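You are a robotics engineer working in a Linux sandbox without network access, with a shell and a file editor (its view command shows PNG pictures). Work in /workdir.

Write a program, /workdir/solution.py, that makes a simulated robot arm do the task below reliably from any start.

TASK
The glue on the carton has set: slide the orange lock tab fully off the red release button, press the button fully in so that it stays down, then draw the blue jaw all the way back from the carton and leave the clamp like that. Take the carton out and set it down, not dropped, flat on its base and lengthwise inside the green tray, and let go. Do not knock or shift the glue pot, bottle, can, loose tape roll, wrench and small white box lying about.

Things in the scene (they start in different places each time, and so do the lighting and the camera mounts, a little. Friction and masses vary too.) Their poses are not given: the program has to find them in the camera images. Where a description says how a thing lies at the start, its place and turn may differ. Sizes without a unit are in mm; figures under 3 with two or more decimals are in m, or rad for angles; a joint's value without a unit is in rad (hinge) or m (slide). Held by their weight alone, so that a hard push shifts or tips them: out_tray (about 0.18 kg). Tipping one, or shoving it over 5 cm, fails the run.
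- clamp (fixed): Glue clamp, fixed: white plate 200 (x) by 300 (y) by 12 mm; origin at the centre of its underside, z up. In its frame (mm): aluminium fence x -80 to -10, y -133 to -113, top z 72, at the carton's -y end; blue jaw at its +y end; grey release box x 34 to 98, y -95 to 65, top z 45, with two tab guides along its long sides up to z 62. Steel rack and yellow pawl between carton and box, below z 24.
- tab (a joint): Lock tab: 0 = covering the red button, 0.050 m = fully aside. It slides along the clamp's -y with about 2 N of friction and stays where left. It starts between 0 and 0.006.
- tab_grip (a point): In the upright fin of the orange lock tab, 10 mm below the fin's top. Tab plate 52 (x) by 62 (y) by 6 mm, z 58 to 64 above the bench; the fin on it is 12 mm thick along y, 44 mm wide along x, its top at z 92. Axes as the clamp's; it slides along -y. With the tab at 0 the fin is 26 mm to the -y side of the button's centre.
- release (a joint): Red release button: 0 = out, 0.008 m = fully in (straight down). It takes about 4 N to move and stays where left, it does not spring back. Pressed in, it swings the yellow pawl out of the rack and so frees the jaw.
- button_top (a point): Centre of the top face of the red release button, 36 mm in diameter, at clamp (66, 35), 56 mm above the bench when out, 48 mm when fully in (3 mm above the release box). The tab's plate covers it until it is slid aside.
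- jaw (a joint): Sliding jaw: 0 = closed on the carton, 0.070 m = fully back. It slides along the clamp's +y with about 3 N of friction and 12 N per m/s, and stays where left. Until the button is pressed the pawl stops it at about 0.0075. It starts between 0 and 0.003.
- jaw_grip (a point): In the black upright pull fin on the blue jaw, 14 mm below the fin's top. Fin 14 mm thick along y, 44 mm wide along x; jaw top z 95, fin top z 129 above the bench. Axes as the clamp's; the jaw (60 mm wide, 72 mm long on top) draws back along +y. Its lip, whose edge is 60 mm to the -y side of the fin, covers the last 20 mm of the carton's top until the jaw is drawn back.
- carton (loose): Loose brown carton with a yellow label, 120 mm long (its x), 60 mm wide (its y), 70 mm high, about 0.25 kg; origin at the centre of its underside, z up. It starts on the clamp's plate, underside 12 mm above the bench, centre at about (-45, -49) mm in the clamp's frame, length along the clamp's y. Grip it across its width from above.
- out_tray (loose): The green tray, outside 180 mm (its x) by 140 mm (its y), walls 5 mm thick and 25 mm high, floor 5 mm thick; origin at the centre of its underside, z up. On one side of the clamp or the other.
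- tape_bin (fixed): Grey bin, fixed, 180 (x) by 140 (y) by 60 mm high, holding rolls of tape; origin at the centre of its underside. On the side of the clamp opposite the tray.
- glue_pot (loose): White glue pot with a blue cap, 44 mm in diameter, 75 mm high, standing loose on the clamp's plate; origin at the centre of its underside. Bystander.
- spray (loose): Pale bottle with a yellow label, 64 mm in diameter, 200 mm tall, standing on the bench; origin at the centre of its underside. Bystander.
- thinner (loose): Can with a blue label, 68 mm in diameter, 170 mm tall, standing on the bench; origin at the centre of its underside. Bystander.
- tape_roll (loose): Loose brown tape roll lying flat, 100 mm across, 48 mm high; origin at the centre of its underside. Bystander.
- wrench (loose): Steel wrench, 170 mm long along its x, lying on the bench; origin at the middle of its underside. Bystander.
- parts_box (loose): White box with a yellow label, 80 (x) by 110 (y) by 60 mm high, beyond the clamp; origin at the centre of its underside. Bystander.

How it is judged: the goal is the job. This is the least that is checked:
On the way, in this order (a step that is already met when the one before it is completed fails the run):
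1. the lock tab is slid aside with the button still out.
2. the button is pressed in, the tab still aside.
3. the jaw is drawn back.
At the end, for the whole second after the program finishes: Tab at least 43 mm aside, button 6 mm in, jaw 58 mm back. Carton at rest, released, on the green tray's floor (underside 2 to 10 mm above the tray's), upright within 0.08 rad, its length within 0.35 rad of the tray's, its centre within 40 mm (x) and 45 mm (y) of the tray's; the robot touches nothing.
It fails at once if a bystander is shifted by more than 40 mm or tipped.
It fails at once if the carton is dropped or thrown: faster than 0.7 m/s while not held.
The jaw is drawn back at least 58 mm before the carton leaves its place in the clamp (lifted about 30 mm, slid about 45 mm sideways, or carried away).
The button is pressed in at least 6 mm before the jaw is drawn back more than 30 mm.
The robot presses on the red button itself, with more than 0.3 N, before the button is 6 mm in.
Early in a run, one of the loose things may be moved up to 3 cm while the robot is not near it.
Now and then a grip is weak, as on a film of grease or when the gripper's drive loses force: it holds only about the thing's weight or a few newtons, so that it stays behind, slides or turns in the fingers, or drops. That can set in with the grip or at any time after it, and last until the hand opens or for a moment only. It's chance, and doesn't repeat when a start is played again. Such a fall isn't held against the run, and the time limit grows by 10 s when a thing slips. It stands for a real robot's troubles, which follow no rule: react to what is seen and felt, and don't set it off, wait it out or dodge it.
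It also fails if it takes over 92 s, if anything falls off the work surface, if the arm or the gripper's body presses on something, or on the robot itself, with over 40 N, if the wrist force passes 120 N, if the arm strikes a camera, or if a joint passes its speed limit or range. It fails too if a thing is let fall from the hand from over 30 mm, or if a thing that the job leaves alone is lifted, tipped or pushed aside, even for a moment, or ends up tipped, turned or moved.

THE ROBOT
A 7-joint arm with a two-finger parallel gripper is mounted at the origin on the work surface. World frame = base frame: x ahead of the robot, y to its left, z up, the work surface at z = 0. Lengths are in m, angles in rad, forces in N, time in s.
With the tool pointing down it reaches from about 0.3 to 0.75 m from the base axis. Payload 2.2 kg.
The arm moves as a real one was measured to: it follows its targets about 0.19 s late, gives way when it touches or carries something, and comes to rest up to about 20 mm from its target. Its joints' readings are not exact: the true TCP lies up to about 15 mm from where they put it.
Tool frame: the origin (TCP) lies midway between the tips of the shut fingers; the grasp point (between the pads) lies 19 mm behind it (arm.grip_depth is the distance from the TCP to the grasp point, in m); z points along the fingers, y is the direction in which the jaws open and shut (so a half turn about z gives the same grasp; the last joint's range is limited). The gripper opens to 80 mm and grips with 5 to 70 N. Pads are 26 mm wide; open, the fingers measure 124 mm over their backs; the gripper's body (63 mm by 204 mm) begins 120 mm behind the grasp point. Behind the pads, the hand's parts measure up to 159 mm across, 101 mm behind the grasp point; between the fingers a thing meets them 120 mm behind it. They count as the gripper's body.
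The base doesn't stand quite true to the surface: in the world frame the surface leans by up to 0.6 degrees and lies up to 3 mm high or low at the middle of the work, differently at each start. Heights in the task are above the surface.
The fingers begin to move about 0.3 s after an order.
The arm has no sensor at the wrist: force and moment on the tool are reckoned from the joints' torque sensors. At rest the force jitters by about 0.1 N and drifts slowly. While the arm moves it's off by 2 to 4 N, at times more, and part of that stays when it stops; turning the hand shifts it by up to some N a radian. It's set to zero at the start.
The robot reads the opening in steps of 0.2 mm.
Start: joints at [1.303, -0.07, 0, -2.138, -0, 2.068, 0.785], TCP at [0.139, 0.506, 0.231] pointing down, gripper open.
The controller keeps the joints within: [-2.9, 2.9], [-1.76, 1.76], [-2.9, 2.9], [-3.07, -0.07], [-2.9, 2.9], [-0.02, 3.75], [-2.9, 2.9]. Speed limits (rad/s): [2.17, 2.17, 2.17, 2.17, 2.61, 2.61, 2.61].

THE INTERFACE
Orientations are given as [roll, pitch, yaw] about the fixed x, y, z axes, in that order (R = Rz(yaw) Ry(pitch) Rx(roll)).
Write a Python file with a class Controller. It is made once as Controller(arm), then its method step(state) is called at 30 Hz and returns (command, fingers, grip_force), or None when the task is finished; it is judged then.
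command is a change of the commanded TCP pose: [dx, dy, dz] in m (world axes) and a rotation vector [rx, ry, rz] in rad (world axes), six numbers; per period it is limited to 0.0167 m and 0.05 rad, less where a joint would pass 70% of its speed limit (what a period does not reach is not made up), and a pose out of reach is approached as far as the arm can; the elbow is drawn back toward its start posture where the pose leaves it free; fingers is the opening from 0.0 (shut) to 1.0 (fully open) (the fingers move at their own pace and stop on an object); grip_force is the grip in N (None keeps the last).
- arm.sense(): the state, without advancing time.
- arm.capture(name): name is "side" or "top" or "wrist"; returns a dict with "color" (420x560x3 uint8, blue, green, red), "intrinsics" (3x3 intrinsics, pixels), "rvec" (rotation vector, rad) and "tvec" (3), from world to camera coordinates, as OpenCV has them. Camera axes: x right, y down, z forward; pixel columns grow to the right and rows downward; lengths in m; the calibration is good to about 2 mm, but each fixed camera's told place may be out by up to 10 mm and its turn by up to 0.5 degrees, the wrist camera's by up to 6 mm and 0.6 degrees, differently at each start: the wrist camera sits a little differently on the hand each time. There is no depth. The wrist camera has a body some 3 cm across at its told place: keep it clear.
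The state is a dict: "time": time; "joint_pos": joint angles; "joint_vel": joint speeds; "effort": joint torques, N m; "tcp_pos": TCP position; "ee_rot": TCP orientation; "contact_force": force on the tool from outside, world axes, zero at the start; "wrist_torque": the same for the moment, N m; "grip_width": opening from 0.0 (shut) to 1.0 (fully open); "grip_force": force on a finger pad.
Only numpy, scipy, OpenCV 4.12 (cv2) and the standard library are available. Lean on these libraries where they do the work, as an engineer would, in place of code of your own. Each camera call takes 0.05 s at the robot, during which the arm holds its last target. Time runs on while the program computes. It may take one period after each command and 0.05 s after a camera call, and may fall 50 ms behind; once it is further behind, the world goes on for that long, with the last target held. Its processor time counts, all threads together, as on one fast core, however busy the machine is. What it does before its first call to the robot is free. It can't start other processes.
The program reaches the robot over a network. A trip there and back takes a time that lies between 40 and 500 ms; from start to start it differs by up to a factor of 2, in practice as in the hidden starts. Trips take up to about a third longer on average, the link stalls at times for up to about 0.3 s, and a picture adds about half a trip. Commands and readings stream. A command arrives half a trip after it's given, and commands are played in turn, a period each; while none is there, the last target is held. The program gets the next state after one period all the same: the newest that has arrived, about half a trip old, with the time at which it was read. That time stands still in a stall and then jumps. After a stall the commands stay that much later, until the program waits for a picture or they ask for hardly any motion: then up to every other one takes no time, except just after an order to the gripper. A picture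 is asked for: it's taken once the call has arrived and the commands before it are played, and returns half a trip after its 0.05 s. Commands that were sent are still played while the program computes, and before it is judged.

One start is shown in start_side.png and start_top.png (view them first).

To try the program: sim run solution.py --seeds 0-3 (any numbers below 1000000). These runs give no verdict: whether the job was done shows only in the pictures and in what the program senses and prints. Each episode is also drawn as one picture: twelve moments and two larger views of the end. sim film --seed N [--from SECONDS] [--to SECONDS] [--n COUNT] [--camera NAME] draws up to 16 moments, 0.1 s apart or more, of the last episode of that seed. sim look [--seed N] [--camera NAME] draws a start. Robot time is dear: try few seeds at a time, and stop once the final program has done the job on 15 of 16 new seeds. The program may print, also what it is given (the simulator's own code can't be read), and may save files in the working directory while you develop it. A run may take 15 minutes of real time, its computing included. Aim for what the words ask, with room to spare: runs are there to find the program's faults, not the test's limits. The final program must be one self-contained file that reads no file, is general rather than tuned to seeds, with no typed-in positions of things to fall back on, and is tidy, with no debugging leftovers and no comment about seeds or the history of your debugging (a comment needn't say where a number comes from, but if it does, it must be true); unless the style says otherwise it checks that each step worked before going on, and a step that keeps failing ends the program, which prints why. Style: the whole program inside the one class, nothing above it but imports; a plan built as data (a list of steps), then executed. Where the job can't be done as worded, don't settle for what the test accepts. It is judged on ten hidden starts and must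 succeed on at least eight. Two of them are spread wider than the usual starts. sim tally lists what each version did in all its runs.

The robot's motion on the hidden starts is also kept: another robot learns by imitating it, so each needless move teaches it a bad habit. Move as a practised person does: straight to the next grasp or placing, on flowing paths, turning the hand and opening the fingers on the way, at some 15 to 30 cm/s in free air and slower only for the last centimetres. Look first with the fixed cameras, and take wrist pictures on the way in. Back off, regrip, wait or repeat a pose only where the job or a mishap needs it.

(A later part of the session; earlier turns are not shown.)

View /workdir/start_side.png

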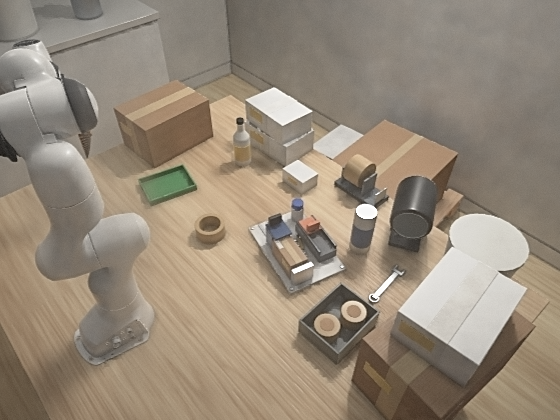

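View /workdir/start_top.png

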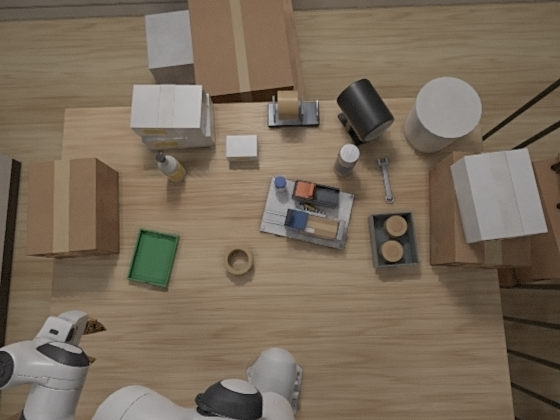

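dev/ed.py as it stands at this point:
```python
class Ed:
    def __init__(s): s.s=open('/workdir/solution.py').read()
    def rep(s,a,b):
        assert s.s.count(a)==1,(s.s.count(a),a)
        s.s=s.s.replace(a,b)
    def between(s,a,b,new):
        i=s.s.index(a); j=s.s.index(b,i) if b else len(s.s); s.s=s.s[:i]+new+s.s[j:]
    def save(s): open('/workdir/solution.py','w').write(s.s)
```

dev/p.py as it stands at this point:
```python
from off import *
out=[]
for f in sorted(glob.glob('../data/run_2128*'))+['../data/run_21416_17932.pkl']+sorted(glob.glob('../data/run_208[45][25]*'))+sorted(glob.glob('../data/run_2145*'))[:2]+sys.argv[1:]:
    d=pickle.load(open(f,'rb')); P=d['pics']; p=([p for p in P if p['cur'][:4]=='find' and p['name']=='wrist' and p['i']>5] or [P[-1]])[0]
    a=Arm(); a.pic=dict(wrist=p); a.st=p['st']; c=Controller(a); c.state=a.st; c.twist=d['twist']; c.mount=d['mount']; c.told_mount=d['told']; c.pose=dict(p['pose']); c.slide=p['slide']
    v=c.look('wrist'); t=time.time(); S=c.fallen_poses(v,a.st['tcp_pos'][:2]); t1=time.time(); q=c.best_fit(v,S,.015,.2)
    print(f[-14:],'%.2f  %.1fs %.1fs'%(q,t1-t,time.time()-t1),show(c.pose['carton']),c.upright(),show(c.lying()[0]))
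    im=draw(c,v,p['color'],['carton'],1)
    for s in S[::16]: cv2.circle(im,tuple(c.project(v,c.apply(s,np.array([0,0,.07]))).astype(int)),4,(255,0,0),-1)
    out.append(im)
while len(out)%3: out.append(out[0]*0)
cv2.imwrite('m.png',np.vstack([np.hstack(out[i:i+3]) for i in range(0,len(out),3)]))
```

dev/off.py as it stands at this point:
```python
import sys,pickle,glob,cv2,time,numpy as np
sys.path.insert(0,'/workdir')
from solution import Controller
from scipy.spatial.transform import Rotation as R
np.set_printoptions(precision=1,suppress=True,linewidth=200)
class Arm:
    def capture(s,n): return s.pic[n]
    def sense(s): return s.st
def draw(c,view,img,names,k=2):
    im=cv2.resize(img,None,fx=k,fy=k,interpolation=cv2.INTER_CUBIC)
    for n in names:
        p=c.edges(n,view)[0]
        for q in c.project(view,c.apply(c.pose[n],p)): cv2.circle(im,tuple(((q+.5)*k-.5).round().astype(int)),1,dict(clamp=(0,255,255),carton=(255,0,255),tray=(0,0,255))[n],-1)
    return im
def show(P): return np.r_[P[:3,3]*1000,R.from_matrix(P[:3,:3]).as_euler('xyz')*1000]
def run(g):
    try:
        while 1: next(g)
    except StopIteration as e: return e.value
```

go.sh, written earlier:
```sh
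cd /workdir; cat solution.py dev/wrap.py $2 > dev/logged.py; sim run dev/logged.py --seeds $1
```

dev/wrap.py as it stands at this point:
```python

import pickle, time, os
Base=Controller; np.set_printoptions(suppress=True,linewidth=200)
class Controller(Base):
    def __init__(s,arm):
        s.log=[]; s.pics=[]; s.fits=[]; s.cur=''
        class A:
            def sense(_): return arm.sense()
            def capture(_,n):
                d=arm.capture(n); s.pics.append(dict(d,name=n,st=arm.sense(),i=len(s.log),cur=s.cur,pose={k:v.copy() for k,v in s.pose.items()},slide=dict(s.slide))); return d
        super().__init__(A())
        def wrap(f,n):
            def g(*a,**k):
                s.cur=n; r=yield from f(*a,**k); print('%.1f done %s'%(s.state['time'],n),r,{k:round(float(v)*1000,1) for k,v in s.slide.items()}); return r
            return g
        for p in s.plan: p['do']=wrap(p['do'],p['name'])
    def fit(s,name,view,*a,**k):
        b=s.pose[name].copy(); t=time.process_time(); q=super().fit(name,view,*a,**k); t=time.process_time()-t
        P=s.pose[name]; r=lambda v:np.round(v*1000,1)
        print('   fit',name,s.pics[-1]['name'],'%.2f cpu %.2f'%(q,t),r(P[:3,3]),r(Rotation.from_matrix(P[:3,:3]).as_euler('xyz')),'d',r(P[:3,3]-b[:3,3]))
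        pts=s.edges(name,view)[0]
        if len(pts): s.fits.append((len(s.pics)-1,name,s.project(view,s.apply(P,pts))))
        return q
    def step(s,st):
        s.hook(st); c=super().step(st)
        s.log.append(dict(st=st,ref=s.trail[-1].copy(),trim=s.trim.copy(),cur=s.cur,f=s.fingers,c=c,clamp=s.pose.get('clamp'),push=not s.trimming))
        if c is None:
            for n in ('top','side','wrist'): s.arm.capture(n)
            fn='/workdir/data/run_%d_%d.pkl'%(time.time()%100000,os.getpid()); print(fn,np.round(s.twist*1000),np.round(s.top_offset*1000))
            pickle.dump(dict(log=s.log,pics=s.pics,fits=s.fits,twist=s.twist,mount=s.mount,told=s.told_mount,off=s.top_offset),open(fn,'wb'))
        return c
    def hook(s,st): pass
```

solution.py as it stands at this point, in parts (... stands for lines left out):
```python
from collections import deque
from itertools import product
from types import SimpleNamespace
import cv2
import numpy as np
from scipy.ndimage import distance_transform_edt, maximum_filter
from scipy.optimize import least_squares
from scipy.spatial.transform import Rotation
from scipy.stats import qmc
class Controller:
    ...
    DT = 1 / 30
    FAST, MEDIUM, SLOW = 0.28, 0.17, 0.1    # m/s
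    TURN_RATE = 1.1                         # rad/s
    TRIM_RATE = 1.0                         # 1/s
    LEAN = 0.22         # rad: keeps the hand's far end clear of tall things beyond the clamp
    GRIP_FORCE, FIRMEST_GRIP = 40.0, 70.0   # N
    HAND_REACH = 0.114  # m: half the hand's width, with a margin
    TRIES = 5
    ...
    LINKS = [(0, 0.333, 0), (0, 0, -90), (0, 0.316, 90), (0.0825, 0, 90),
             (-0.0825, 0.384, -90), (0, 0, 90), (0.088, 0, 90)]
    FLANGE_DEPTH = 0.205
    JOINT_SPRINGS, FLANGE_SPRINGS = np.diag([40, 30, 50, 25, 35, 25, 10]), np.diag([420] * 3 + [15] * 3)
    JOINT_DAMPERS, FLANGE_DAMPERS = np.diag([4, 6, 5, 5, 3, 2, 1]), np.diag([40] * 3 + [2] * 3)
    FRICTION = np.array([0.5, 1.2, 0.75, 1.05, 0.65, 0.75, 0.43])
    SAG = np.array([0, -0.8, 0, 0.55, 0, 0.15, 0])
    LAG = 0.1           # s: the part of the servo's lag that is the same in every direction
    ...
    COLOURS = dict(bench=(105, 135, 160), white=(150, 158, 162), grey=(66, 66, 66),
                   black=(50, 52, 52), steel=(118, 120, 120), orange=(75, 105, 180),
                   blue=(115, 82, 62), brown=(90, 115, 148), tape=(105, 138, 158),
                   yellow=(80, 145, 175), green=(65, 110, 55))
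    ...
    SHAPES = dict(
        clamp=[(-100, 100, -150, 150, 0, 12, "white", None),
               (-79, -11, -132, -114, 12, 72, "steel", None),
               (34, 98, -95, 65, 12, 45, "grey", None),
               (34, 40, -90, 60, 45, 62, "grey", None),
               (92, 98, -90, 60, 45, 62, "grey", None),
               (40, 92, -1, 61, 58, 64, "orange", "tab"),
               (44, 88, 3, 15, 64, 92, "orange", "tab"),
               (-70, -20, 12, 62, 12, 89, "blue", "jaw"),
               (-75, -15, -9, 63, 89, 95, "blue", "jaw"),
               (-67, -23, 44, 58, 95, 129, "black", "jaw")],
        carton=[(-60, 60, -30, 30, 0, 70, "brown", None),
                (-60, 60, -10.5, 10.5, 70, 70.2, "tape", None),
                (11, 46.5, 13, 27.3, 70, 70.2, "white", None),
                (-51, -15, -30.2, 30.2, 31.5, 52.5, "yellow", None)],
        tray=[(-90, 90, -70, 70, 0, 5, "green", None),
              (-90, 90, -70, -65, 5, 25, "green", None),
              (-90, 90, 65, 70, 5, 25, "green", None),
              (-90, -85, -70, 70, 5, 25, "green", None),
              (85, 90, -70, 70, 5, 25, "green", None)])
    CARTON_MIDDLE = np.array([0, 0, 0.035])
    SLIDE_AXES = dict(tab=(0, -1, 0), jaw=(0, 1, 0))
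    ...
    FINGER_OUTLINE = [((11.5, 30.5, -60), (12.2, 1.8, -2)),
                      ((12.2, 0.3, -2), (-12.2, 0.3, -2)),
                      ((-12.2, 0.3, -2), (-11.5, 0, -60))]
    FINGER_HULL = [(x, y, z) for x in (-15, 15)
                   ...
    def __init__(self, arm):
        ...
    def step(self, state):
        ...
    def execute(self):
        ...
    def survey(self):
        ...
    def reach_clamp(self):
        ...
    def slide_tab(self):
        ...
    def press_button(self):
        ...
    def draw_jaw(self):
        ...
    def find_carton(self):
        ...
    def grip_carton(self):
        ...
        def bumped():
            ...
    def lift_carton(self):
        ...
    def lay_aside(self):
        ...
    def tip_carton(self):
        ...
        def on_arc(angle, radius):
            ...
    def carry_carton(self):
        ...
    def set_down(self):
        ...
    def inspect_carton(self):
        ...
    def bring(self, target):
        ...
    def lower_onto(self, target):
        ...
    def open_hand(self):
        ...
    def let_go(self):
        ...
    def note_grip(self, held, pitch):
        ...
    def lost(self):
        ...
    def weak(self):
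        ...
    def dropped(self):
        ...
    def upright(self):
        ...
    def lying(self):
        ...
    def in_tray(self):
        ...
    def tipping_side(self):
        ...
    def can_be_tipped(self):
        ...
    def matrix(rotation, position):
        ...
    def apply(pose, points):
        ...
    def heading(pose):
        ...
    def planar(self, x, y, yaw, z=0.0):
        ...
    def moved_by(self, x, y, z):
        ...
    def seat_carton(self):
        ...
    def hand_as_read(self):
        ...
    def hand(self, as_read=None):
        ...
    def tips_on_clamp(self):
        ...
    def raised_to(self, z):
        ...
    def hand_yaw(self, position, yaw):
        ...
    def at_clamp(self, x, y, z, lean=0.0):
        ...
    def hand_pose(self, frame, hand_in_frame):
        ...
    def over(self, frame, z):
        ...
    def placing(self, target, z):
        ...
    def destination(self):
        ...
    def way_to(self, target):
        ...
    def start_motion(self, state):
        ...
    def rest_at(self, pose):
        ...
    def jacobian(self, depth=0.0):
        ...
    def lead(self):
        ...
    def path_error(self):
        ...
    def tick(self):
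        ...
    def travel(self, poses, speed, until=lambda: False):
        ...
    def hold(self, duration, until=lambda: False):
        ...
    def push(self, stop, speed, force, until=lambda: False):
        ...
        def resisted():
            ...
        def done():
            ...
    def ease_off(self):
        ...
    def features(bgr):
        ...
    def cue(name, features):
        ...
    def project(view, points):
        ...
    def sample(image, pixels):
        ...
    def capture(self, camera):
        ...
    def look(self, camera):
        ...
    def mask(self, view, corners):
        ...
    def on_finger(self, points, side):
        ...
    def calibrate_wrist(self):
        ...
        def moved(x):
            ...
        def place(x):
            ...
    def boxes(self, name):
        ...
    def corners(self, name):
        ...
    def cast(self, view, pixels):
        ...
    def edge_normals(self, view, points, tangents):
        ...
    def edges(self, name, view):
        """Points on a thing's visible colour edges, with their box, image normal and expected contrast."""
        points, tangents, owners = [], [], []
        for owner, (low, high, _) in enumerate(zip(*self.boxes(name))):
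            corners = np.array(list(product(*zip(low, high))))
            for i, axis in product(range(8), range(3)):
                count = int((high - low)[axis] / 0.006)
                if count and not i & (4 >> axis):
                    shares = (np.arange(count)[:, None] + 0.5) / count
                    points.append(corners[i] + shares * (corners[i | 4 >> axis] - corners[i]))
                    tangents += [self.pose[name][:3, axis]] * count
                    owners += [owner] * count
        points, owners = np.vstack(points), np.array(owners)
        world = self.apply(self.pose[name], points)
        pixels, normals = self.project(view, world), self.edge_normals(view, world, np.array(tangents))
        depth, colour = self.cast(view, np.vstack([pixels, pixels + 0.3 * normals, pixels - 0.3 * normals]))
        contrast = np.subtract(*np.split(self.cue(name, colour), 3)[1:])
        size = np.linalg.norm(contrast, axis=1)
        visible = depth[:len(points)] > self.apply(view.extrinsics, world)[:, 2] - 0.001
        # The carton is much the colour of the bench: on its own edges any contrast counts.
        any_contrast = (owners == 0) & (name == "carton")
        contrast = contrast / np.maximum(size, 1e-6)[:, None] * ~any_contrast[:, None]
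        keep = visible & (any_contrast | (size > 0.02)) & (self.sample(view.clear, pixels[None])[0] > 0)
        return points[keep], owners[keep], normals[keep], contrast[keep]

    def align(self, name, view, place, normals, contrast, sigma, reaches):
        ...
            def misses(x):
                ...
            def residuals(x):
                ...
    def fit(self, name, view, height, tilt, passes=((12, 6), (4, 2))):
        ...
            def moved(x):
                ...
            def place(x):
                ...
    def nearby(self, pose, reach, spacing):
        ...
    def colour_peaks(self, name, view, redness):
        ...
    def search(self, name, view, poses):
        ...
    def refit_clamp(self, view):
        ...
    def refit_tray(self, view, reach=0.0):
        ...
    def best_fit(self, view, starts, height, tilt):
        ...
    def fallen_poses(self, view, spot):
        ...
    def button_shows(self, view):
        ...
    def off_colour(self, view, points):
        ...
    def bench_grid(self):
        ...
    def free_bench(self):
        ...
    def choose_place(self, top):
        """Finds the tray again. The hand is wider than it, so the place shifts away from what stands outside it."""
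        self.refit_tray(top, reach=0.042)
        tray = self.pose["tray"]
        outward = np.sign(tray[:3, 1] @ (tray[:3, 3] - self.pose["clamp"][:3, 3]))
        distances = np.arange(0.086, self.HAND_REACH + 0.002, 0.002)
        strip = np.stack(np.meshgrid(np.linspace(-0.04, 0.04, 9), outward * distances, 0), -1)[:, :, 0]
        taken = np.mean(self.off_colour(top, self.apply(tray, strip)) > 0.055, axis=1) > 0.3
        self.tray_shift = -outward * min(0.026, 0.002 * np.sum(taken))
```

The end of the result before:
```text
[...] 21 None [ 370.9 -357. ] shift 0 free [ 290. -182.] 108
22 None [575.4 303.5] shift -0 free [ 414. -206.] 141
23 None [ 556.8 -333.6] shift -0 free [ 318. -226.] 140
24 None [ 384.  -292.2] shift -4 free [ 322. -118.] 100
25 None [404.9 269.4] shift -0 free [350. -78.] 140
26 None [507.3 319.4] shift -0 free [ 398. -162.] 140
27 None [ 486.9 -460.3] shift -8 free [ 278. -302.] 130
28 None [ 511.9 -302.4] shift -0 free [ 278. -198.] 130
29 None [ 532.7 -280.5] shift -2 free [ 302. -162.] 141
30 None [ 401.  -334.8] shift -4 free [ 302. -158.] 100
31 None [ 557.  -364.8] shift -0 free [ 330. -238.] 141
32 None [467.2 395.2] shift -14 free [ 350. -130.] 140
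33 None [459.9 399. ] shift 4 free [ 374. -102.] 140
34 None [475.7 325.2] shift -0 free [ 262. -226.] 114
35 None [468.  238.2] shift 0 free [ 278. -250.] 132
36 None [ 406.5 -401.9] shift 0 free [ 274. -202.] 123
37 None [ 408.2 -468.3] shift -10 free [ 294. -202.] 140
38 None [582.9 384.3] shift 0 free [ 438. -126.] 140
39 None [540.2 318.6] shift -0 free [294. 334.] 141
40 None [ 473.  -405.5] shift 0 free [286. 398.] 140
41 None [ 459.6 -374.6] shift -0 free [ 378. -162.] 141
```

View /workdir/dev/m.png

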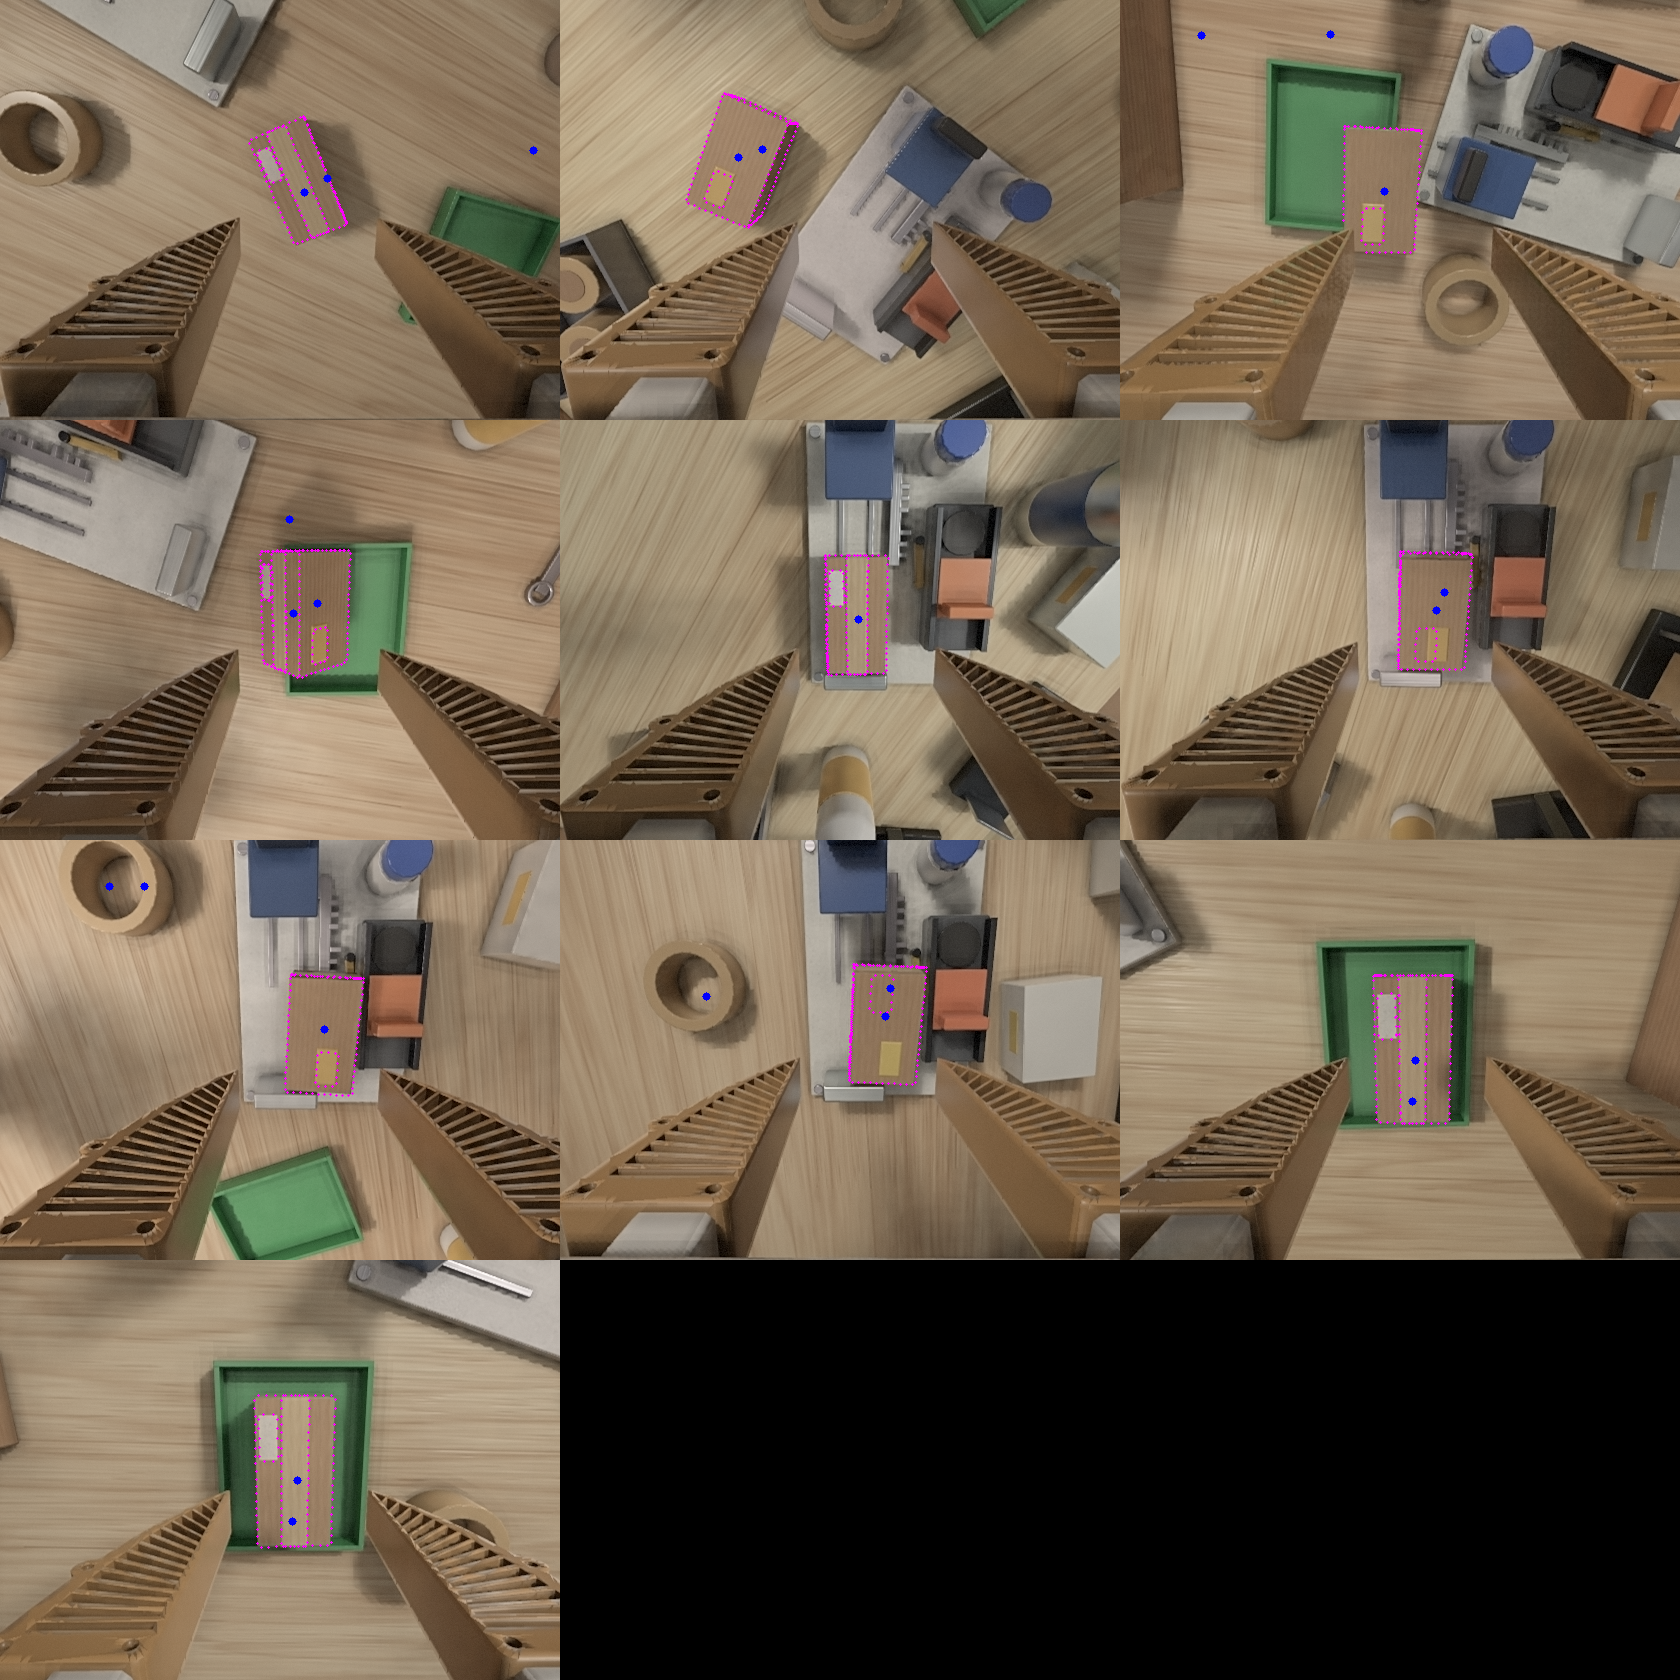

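```bash
cd /workdir/dev; python3 - <<'E'
from ed import Ed
e=Ed()
e.between("        # The carton is much","        return points[keep]",'''        contrast /= np.maximum(size, 1e-6)[:, None]
        keep = visible & (self.sample(view.clear, pixels[None])[0] > 0)
        if name == "carton":
            # It is much the colour of the bench, so on its outline any contrast counts.
            # Faces seen edge-on are left out.
            contrast[owners == 0], size[owners == 0] = 0, 1
            rays = np.linalg.inv(view.extrinsics @ self.pose[name])[:3, 3] - points
            offsets = points - self.CARTON_MIDDLE
            faces = np.sign(offsets) * (np.abs(offsets) > (0.059, 0.029, 0.034))
            keep &= (faces * rays).max(1) > 0.12 * np.linalg.norm(rays, axis=1)
        keep &= size > 0.02
''')
e.rep('min(0.026, 0.002 * np.sum(taken))','min(0.028, 0.002 * np.cumprod(taken[::-1]).sum())')
e.save()
E
OMP_NUM_THREADS=1 python3 p.py; sed -i 's/^    def fit(s,name,view,\*a,\*\*k):/    def best_fit(s,view,*a,**k):\n        s.quiet=True; q=super().best_fit(view,*a,**k); s.quiet=False; P=s.pose["carton"]\n        print("   best %.2f"%q,np.round(P[:3,3]*1000),np.round(Rotation.from_matrix(P[:3,:3]).as_euler("xyz"),2)); s.fits.append((len(s.pics)-1,"carton",s.project(view,s.apply(P,s.edges("carton",view)[0])))); return q\n    quiet=False\n&\n        if s.quiet: return super().fit(name,view,*a,**k)/' wrap.py
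sed -i 's/np.round(s.top_offset\*1000))/np.round(s.top_offset*1000),"shift",s.tray_shift)/' wrap.py; cd ..; bash dev/go.sh 22,27,28 > dev/out.txt 2>&1; cat dev/out.txt | cut -c1-150
```

View /workdir/dev/m.png

```text
1282_13830.pkl 0.86  1.0s 2.6s [ 437.  -139.8    1.   -53.9   39.6  870.2] True [ 436.5 -137.5    0.9    0.     0.   870.2]
1283_13829.pkl 0.87  1.0s 1.5s [  462.7   -87.     38.1 -1593.8    62.7  2080.3] False [ 432.2 -104.1    7.3    0.     0.  2080.3]
1285_13834.pkl 0.81  0.8s 1.7s [  457.2   271.4    65.  -1530.9    16.5    78.9] False [454.4 306.3  36.4   0.    0.   78.9]
1286_13832.pkl 0.87  0.9s 2.2s [ 477.4 -242.9   37.9 -881.4   -8.8  190.9] False [ 468.6 -197.7   37.   689.4   -8.8  190.9]
1416_17932.pkl 0.97  0.9s 0.7s [ 609.   -50.5   19.   149.5   52.4 2138.8] True [ 609.   -50.5   19.   149.5   52.4 2138.8]
20845_8801.pkl 0.76  0.7s 1.5s [  632.9   -70.6    63.5 -1349.7     3.2  1838.8] False [ 593.7  -81.4   41.9  221.1    3.2 1838.8]
20852_8804.pkl 0.95  0.9s 1.6s [ 516.6   -2.5   68.7 1672.9  -76.4 1327.4] False [ 548.    -7.7   35.4  102.1  -76.4 1327.4]
20852_8806.pkl 0.88  1.1s 2.5s [ 520.6   87.6   76.  1741.4   -7.6 1447.2] False [ 549.8   84.2   40.5  170.6   -7.6 1447.2]
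1451_19336.pkl 0.97  1.1s 1.9s [ 376.  -322.    12.2   -3.1  125.5   51. ] True [ 376.  -322.    12.2   -3.1  125.5   51. ]
1453_19404.pkl 1.00  1.1s 1.8s [408.5 283.2  12.6  77.5  23.1  31.6] True [409.4 280.5  12.5   0.    0.   31.6]
seed 22: ran (19.84 s, 0.23 s of it while the program computed)
  peaks (forces smoothed over 0.04 s; joint_speed as a share of its limit): {'wrist_N': 15.15, 'joint_speed': 0.43}
  printed:
       fit clamp top 0.92 cpu 0.07 [617.3  23.2  -0.4] [ -0.5  -0.1 558.8] d [ 5.  -0.9 -0.4]
       fit tray top 1.00 cpu 0.05 [568.1 323.1   0.4] [  0.1  -0.1 173.4] d [-5.9 -6.9  0.4]
    0.0 done find the clamp and the tray None {'tab': -2.0, 'jaw': 3.1}
       fit clamp wrist 0.84 cpu 0.10 [639.6  23.6   3.2] [-25.8  -9.2 598.7] d [-1.7  0.4  3.7]
    2.9 done reach over the clamp None {'tab': 0.6, 'jaw': 4.7}
       fit clamp wrist 0.77 cpu 0.08 [628.7  22.9   2.1] [  4.   -9.8 562.9] d [-1.2 -0.4  3. ]
    5.6 done slide the tab aside None {'tab': 50.1, 'jaw': 5.2}
    7.0 done press the button None {'tab': 50.1, 'jaw': 5.2}
    9.5 done draw the jaw back None {'tab': 50.1, 'jaw': 70.0}
       fit clamp wrist 0.83 cpu 0.12 [629.3  23.8   2.6] [  6.3  -8.3 560.9] d [0.6 0.9 0.5]
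       fit carton wrist 0.99 cpu 0.07 [617.2 -42.6  14.3] [  -1.4   14.7 2142.8] d [-0.6 -0.5  3.2]
       fit tray top 0.92 cpu 0.09 [597.9 312.1   1.2] [  0.4  -0.5 170.4] d [-12.8  -5.    1.3]
    12.2 done grip the carton None {'tab': 50.1, 'jaw': 71.7}
    13.1 done lift the carton None {'tab': 50.1, 'jaw': 71.7}
       fit carton wrist 0.85 cpu 0.07 [591.6 282.3 136.6] [   27.     16.5 -3068.6] d [ 0.3 -1.1  0.3]
       fit tray wrist 0.94 cpu 0.07 [598.3 321.6   1.9] [  0.5  -0.3 174.1] d [0.4 9.4 0.6]
    14.9 done carry the carton to the tray None {'tab': 50.1, 'jaw': 71.7}
       fit carton wrist 0.97 cpu 0.09 [599.8 319.4   8.7] [    8.5    21.  -2974. ] d [-0.6 -1.3  1.4]
       fit tray wrist 1.00 cpu 0.07 [598.9 319.9   7.7] [  0.1   1.  170.4] d [ 0.5 -1.7  5.9]
    18.0 done set the carton down None {'tab': 50.1, 'jaw': 71.7}
    18.0 s: the clamp is open and the carton stands in the tray.
    /workdir/data/run_22078_31400.pkl [ 21.  16. -40.] [13.  0. -0.] shift -0.0
seed 27: ran (21.0 s, 1.23 s of it while the program computed)
  peaks (forces smoothed over 0.04 s; joint_speed as a share of its limit): {'wrist_N': 19.33, 'joint_speed': 0.35}
  printed:
       fit clamp top 0.94 cpu 0.11 [ 523.8 -104.    -0.4] [  -0.3   -0.7 -670.6] d [ 2.7 -2.6 -0.4]
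       fit tray top 1.00 cpu 0.07 [ 478.6 -453.6    0.6] [   0.2    0.1 3059. ] d [-5.4  4.4  0.6]
    0.0 done find the clamp and the tray None {'tab': 10.0, 'jaw': 0.1}
       fit clamp wrist 0.88 cpu 0.08 [ 532.1 -108.9    5.6] [   5.   -39.5 -629.8] d [ 8.3 -4.9  6. ]
    3.4 done reach over the clamp None {'tab': 7.5, 'jaw': 1.6}
       fit clamp wrist 0.85 cpu 0.12 [ 522.3 -102.1    7.4] [   4.6   -2.2 -657. ] d [1.6 1.1 2.4]
    5.5 done slide the tab aside None {'tab': 49.8, 'jaw': 3.0}
    7.0 done press the button None {'tab': 49.8, 'jaw': 3.0}
    9.4 done draw the jaw back None {'tab': 49.8, 'jaw': 70.0}
       fit clamp wrist 0.81 cpu 0.10 [ 522.7 -103.5    5.3] [  10.     1.4 -668.4] d [ 0.4 -1.3 -2.1]
       fit carton wrist 0.98 cpu 0.07 [ 459.8 -116.9   17.9] [ 14.3   4.1 891.4] d [ 4.7 -3.2  1. ]
       fit tray top 1.00 cpu 0.07 [ 487.5 -478.2    8.4] [   1.1    0.5 3063.2] d [-6.1  4.6  2.5]
    12.2 done grip the carton None {'tab': 50.0, 'jaw': 71.2}
    12.8 done lift the carton None {'tab': 50.0, 'jaw': 71.2}
       fit carton wrist 0.93 cpu 0.06 [ 477.4 -424.   101.8] [  4.1 -26.5  54.4] d [1.8 0.4 0. ]
       fit tray wrist 1.00 cpu 0.05 [ 488.6 -479.3    8.4] [   0.8    0.5 3049.5] d [ 1.1 -1.  -0. ]
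    14.5 done carry the carton to the tray None {'tab': 50.0, 'jaw': 71.2}
       fit carton wrist 0.52 cpu 0.05 [ 491.5 -480.7   40.6] [  69.9   65.2 -148.1] d [  2.5  -1.9 -14.2]
       fit tray wrist 1.00 cpu 0.05 [ 487.2 -480.2   11.2] [   0.4    0.8 3044.8] d [-1.4 -0.9  2.8]
    17.0 done set the carton down it does not stand in the tray {'tab': 50.0, 'jaw': 71.2}
    17.0 s: could not set the carton down: it does not stand in the tray.
       best 0.97 [ 490. -485.   15.] [ 0.03  0.06 -0.14]
       fit tray wrist 1.00 cpu 0.07 [ 485.3 -480.4   12.3] [   0.3    0.8 3042.9] d [-1.9 -0.2  1.1]
    18.3 done find the carton again None {'tab': 50.0, 'jaw': 71.2}
    18.3 s: the clamp is open and the carton stands in the tray.
    /workdir/data/run_22085_31399.pkl [ 19.  34. -41.] [-3.  1.  5.] shift -0.0
seed 28: ran (18.47 s, 0.23 s of it while the program computed)
  peaks (forces smoothed over 0.04 s; joint_speed as a share of its limit): {'wrist_N': 18.94, 'joint_speed': 0.31}
  printed:
       fit clamp top 0.92 cpu 0.12 [497.8  64.6  -0.5] [-0.4 -0.5 91. ] d [ 2.1 -0.6 -0.5]
       fit tray top 0.97 cpu 0.08 [ 522.7 -271.9    0.4] [   0.     0.1 3045.3] d [-5.3  6.1  0.4]
    0.0 done find the clamp and the tray None {'tab': 11.4, 'jaw': 2.2}
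       fit clamp wrist 0.80 cpu 0.09 [521.9  51.6   5. ] [-13.  -27.2 120.9] d [ 8.1 -5.   5.5]
    2.5 done reach over the clamp None {'tab': 8.3, 'jaw': 3.2}
       fit clamp wrist 0.65 cpu 0.07 [512.9  52.    3.9] [ 2.5 -4.2 95.4] d [ 1.1 -0.2  1.6]
    4.8 done slide the tab aside None {'tab': 51.3, 'jaw': 2.8}
    6.2 done press the button None {'tab': 51.3, 'jaw': 2.8}
    8.7 done draw the jaw back None {'tab': 51.3, 'jaw': 70.0}
       fit clamp wrist 0.87 cpu 0.08 [512.   51.7   5.9] [ 10.5 -11.3  90.9] d [-0.9 -0.3  2. ]
       fit carton wrist 1.00 cpu 0.06 [466.6  -3.2  15.6] [  -1.8    2.1 1676.7] d [-4.8 -2.5  1.3]
       fit tray top 0.99 cpu 0.11 [ 517.7 -270.2    5.1] [  -0.     0.3 3059.4] d [-1.   2.   1.9]
    11.2 done grip the carton None {'tab': 50.4, 'jaw': 72.1}
    11.8 done lift the carton None {'tab': 50.4, 'jaw': 72.1}
       fit carton wrist 0.83 cpu 0.06 [ 495.7 -209.7  112.5] [ 16.8  -4.5 267.8] d [1.9 1.4 3.9]
       fit tray wrist 1.00 cpu 0.05 [ 516.5 -278.5    8.1] [   0.3    0.9 3045.9] d [-1.2 -8.3  3. ]
    13.7 done carry the carton to the tray None {'tab': 50.4, 'jaw': 72.1}
       fit carton wrist 0.97 cpu 0.08 [ 516.6 -280.4   14.8] [ 16.4  11.  -98.4] d [-0.4 -1.2  1.6]
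       fit tray wrist 1.00 cpu 0.10 [ 515.3 -279.    10.2] [   0.3    3.7 3046. ] d [-1.2 -0.4  2. ]
    16.7 done set the carton down None {'tab': 50.4, 'jaw': 72.1}
    16.7 s: the clamp is open and the carton stands in the tray.
    /workdir/data/run_22075_31401.pkl [ 20.  22. -30.] [ 14. -12.   3.] shift -0.0
seed 22 drawn, picture: /workdir/pics/film_28_22.png
seed 27 drawn, picture: /workdir/pics/film_28_27.png
seed 28 drawn, picture: /workdir/pics/film_28_28.png
3 run
```

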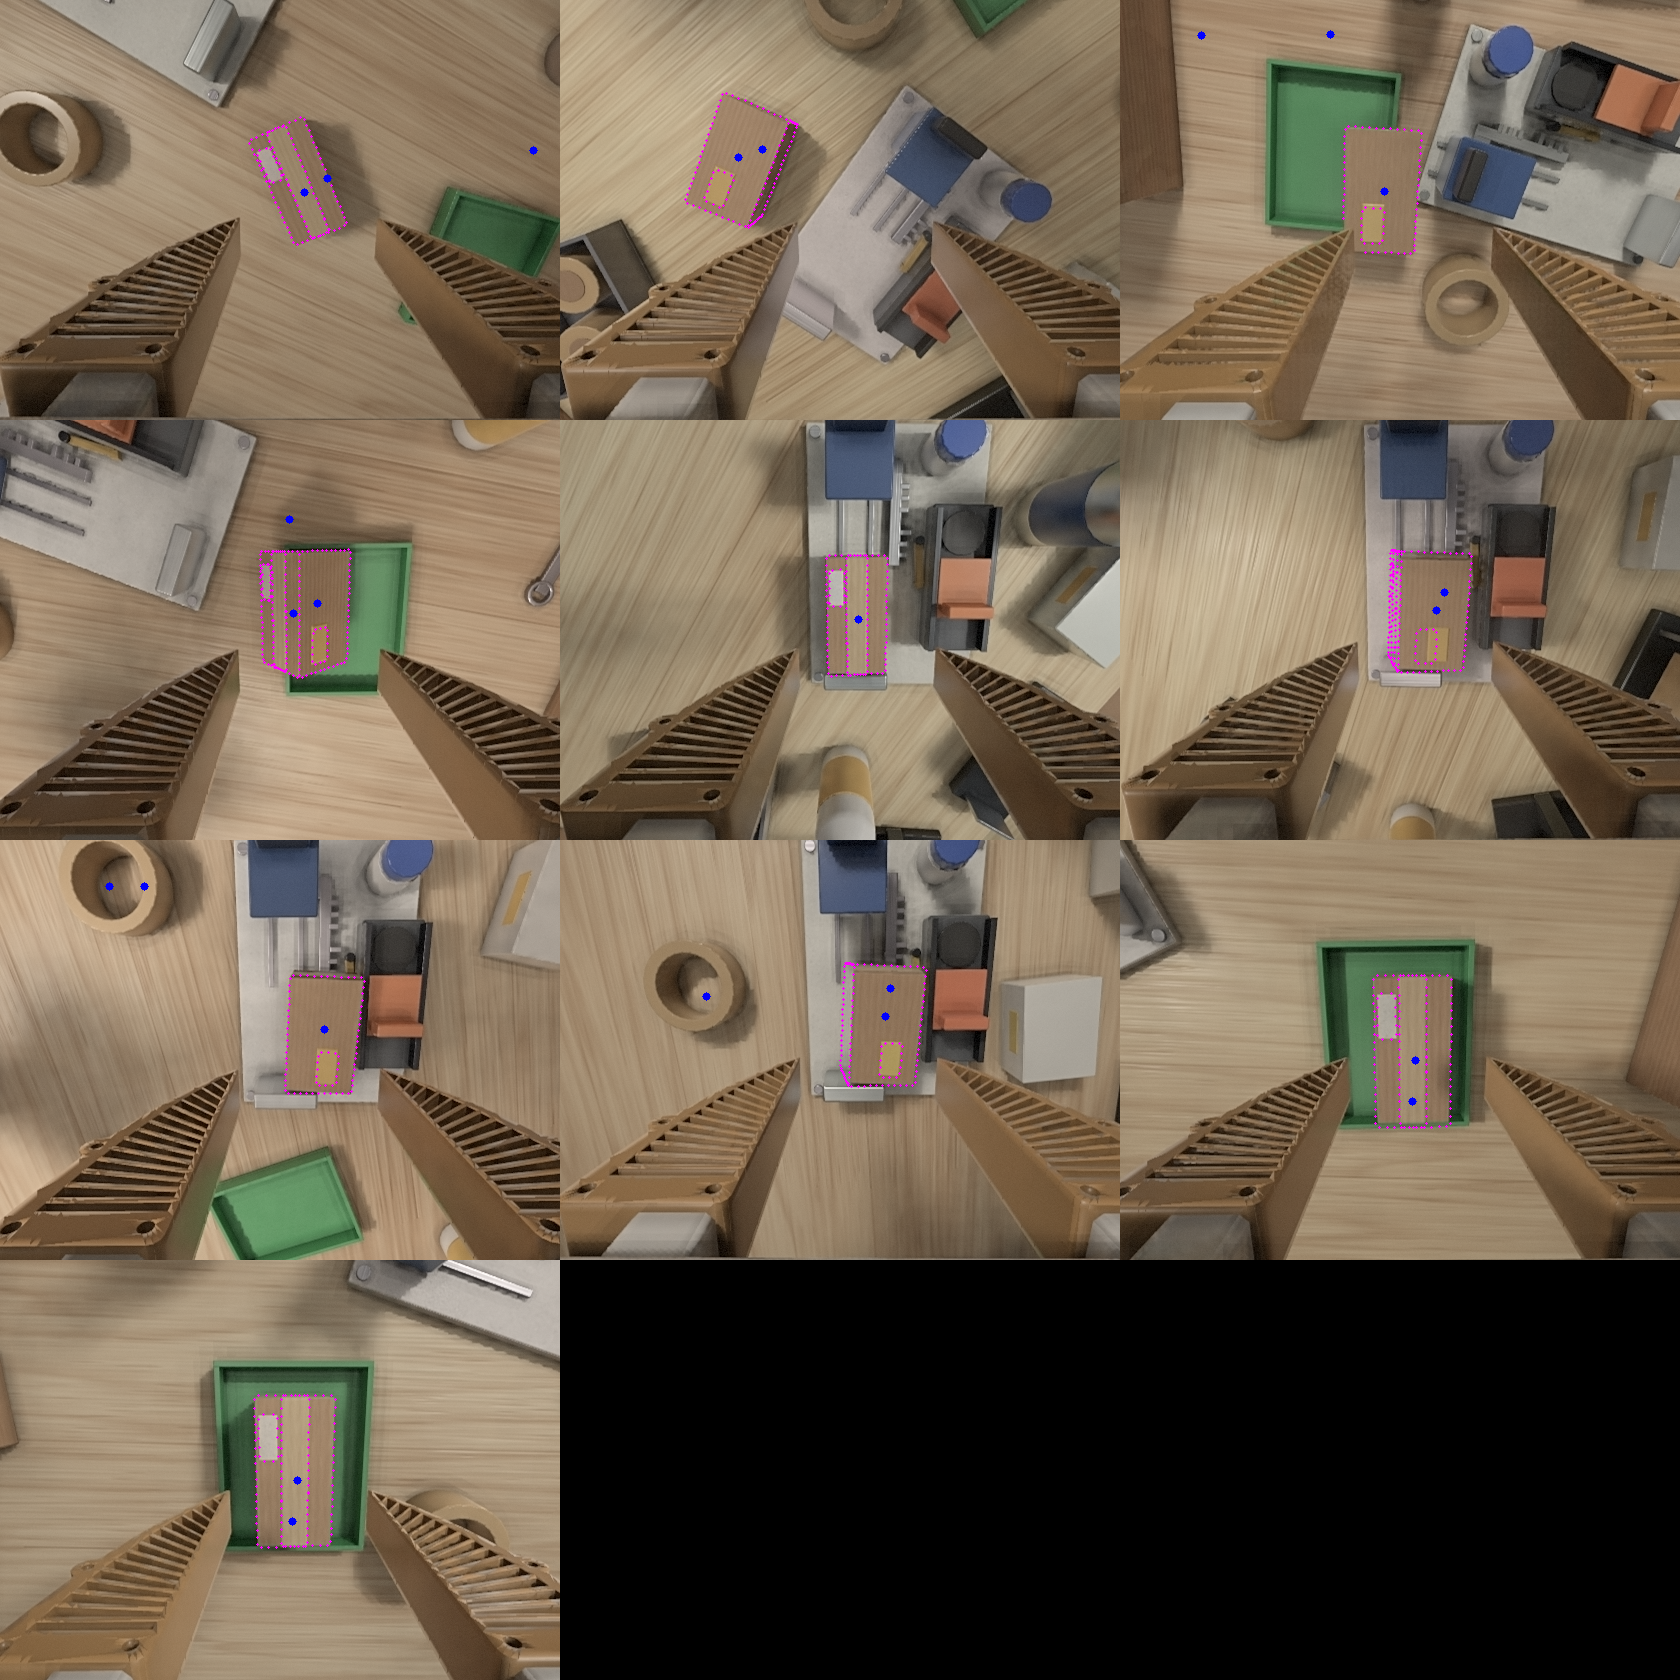

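```bash
cd /workdir/dev; cat > r.py <<'E'
from off import *
d=pickle.load(open(sys.argv[1],'rb')); P=d['pics']; i=[i for i,p in enumerate(P) if p['cur'][:4]=='grip' and p['name']=='top'][0]; p=P[i]
a=Arm(); a.pic=dict(top=p); c=Controller(a); c.top_offset=d['off']; c.pose=dict(p['pose']); c.slide=p['slide']; v=c.look('top'); c.choose_place(v); T=c.pose['tray']
o=np.sign(T[:3,1]@(T[:3,3]-c.pose['clamp'][:3,3])); ds=np.arange(.07,.17,.004); S=np.stack(np.meshgrid(np.linspace(-.04,.04,9),o*ds,0),-1)[:,:,0]; W=c.apply(T,S)
bare=np.median(c.sample(v.image,c.project(v,c.bench_grid())),axis=(0,1)); print(bare*100,c.tray_shift)
print(np.c_[ds*1000,(c.sample(v.image,c.project(v,W)).mean(1)-bare)*100])
im=cv2.resize(p['color'],None,fx=3,fy=3,interpolation=cv2.INTER_CUBIC)
for q in c.project(v,W[[4,11]]).reshape(-1,2): cv2.circle(im,tuple((q*3+1).astype(int)),1,(255,0,0),-1)
w=[p for p in P if p['cur'][:5]=='carry'][0]['color']
cv2.imwrite('m.png',np.hstack([im[400:1240,840:],cv2.resize(w,None,fx=2,fy=2)]))
E
python3 r.py ../data/run_22085_31399.pkl
```

View /workdir/dev/m.png

```text
[195.2  11.7 -17.6] -0.0
[[ 70.  -19.5 -55.9 -26.5]
 [ 74.  -14.  -38.  -16.9]
 [ 78.   -9.8 -23.4  -8.8]
 [ 82.   -9.8 -13.4  -4.9]
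 [ 86.  -15.7  -5.9  -5.2]
 [ 90.  -22.8  -0.1  -7.2]
 [ 94.  -23.    2.2  -5.9]
 [ 98.  -20.1   2.1  -4.4]
 [102.  -18.7   2.1  -4.3]
 [106.  -18.5   2.7  -4.7]
 [110.  -18.1   3.2  -4.9]
 [114.  -17.8   3.6  -5.1]
 [118.  -17.8   4.3  -5.3]
 [122.  -18.2   5.4  -5.8]
 [126.  -18.6   6.3  -6.4]
 [130.  -18.6   7.   -6.4]
 [134.  -18.2   7.4  -6.1]
 [138.  -17.9   7.8  -6.1]
 [142.  -17.5   8.   -5.8]
 [146.  -17.1   8.1  -5.9]
 [150.  -16.9   8.5  -5.7]
 [154.  -17.    8.8  -6. ]
 [158.  -17.3   8.9  -6.3]
 [162.  -17.5   9.   -6.3]
 [166.  -17.7   9.2  -6.6]]
```

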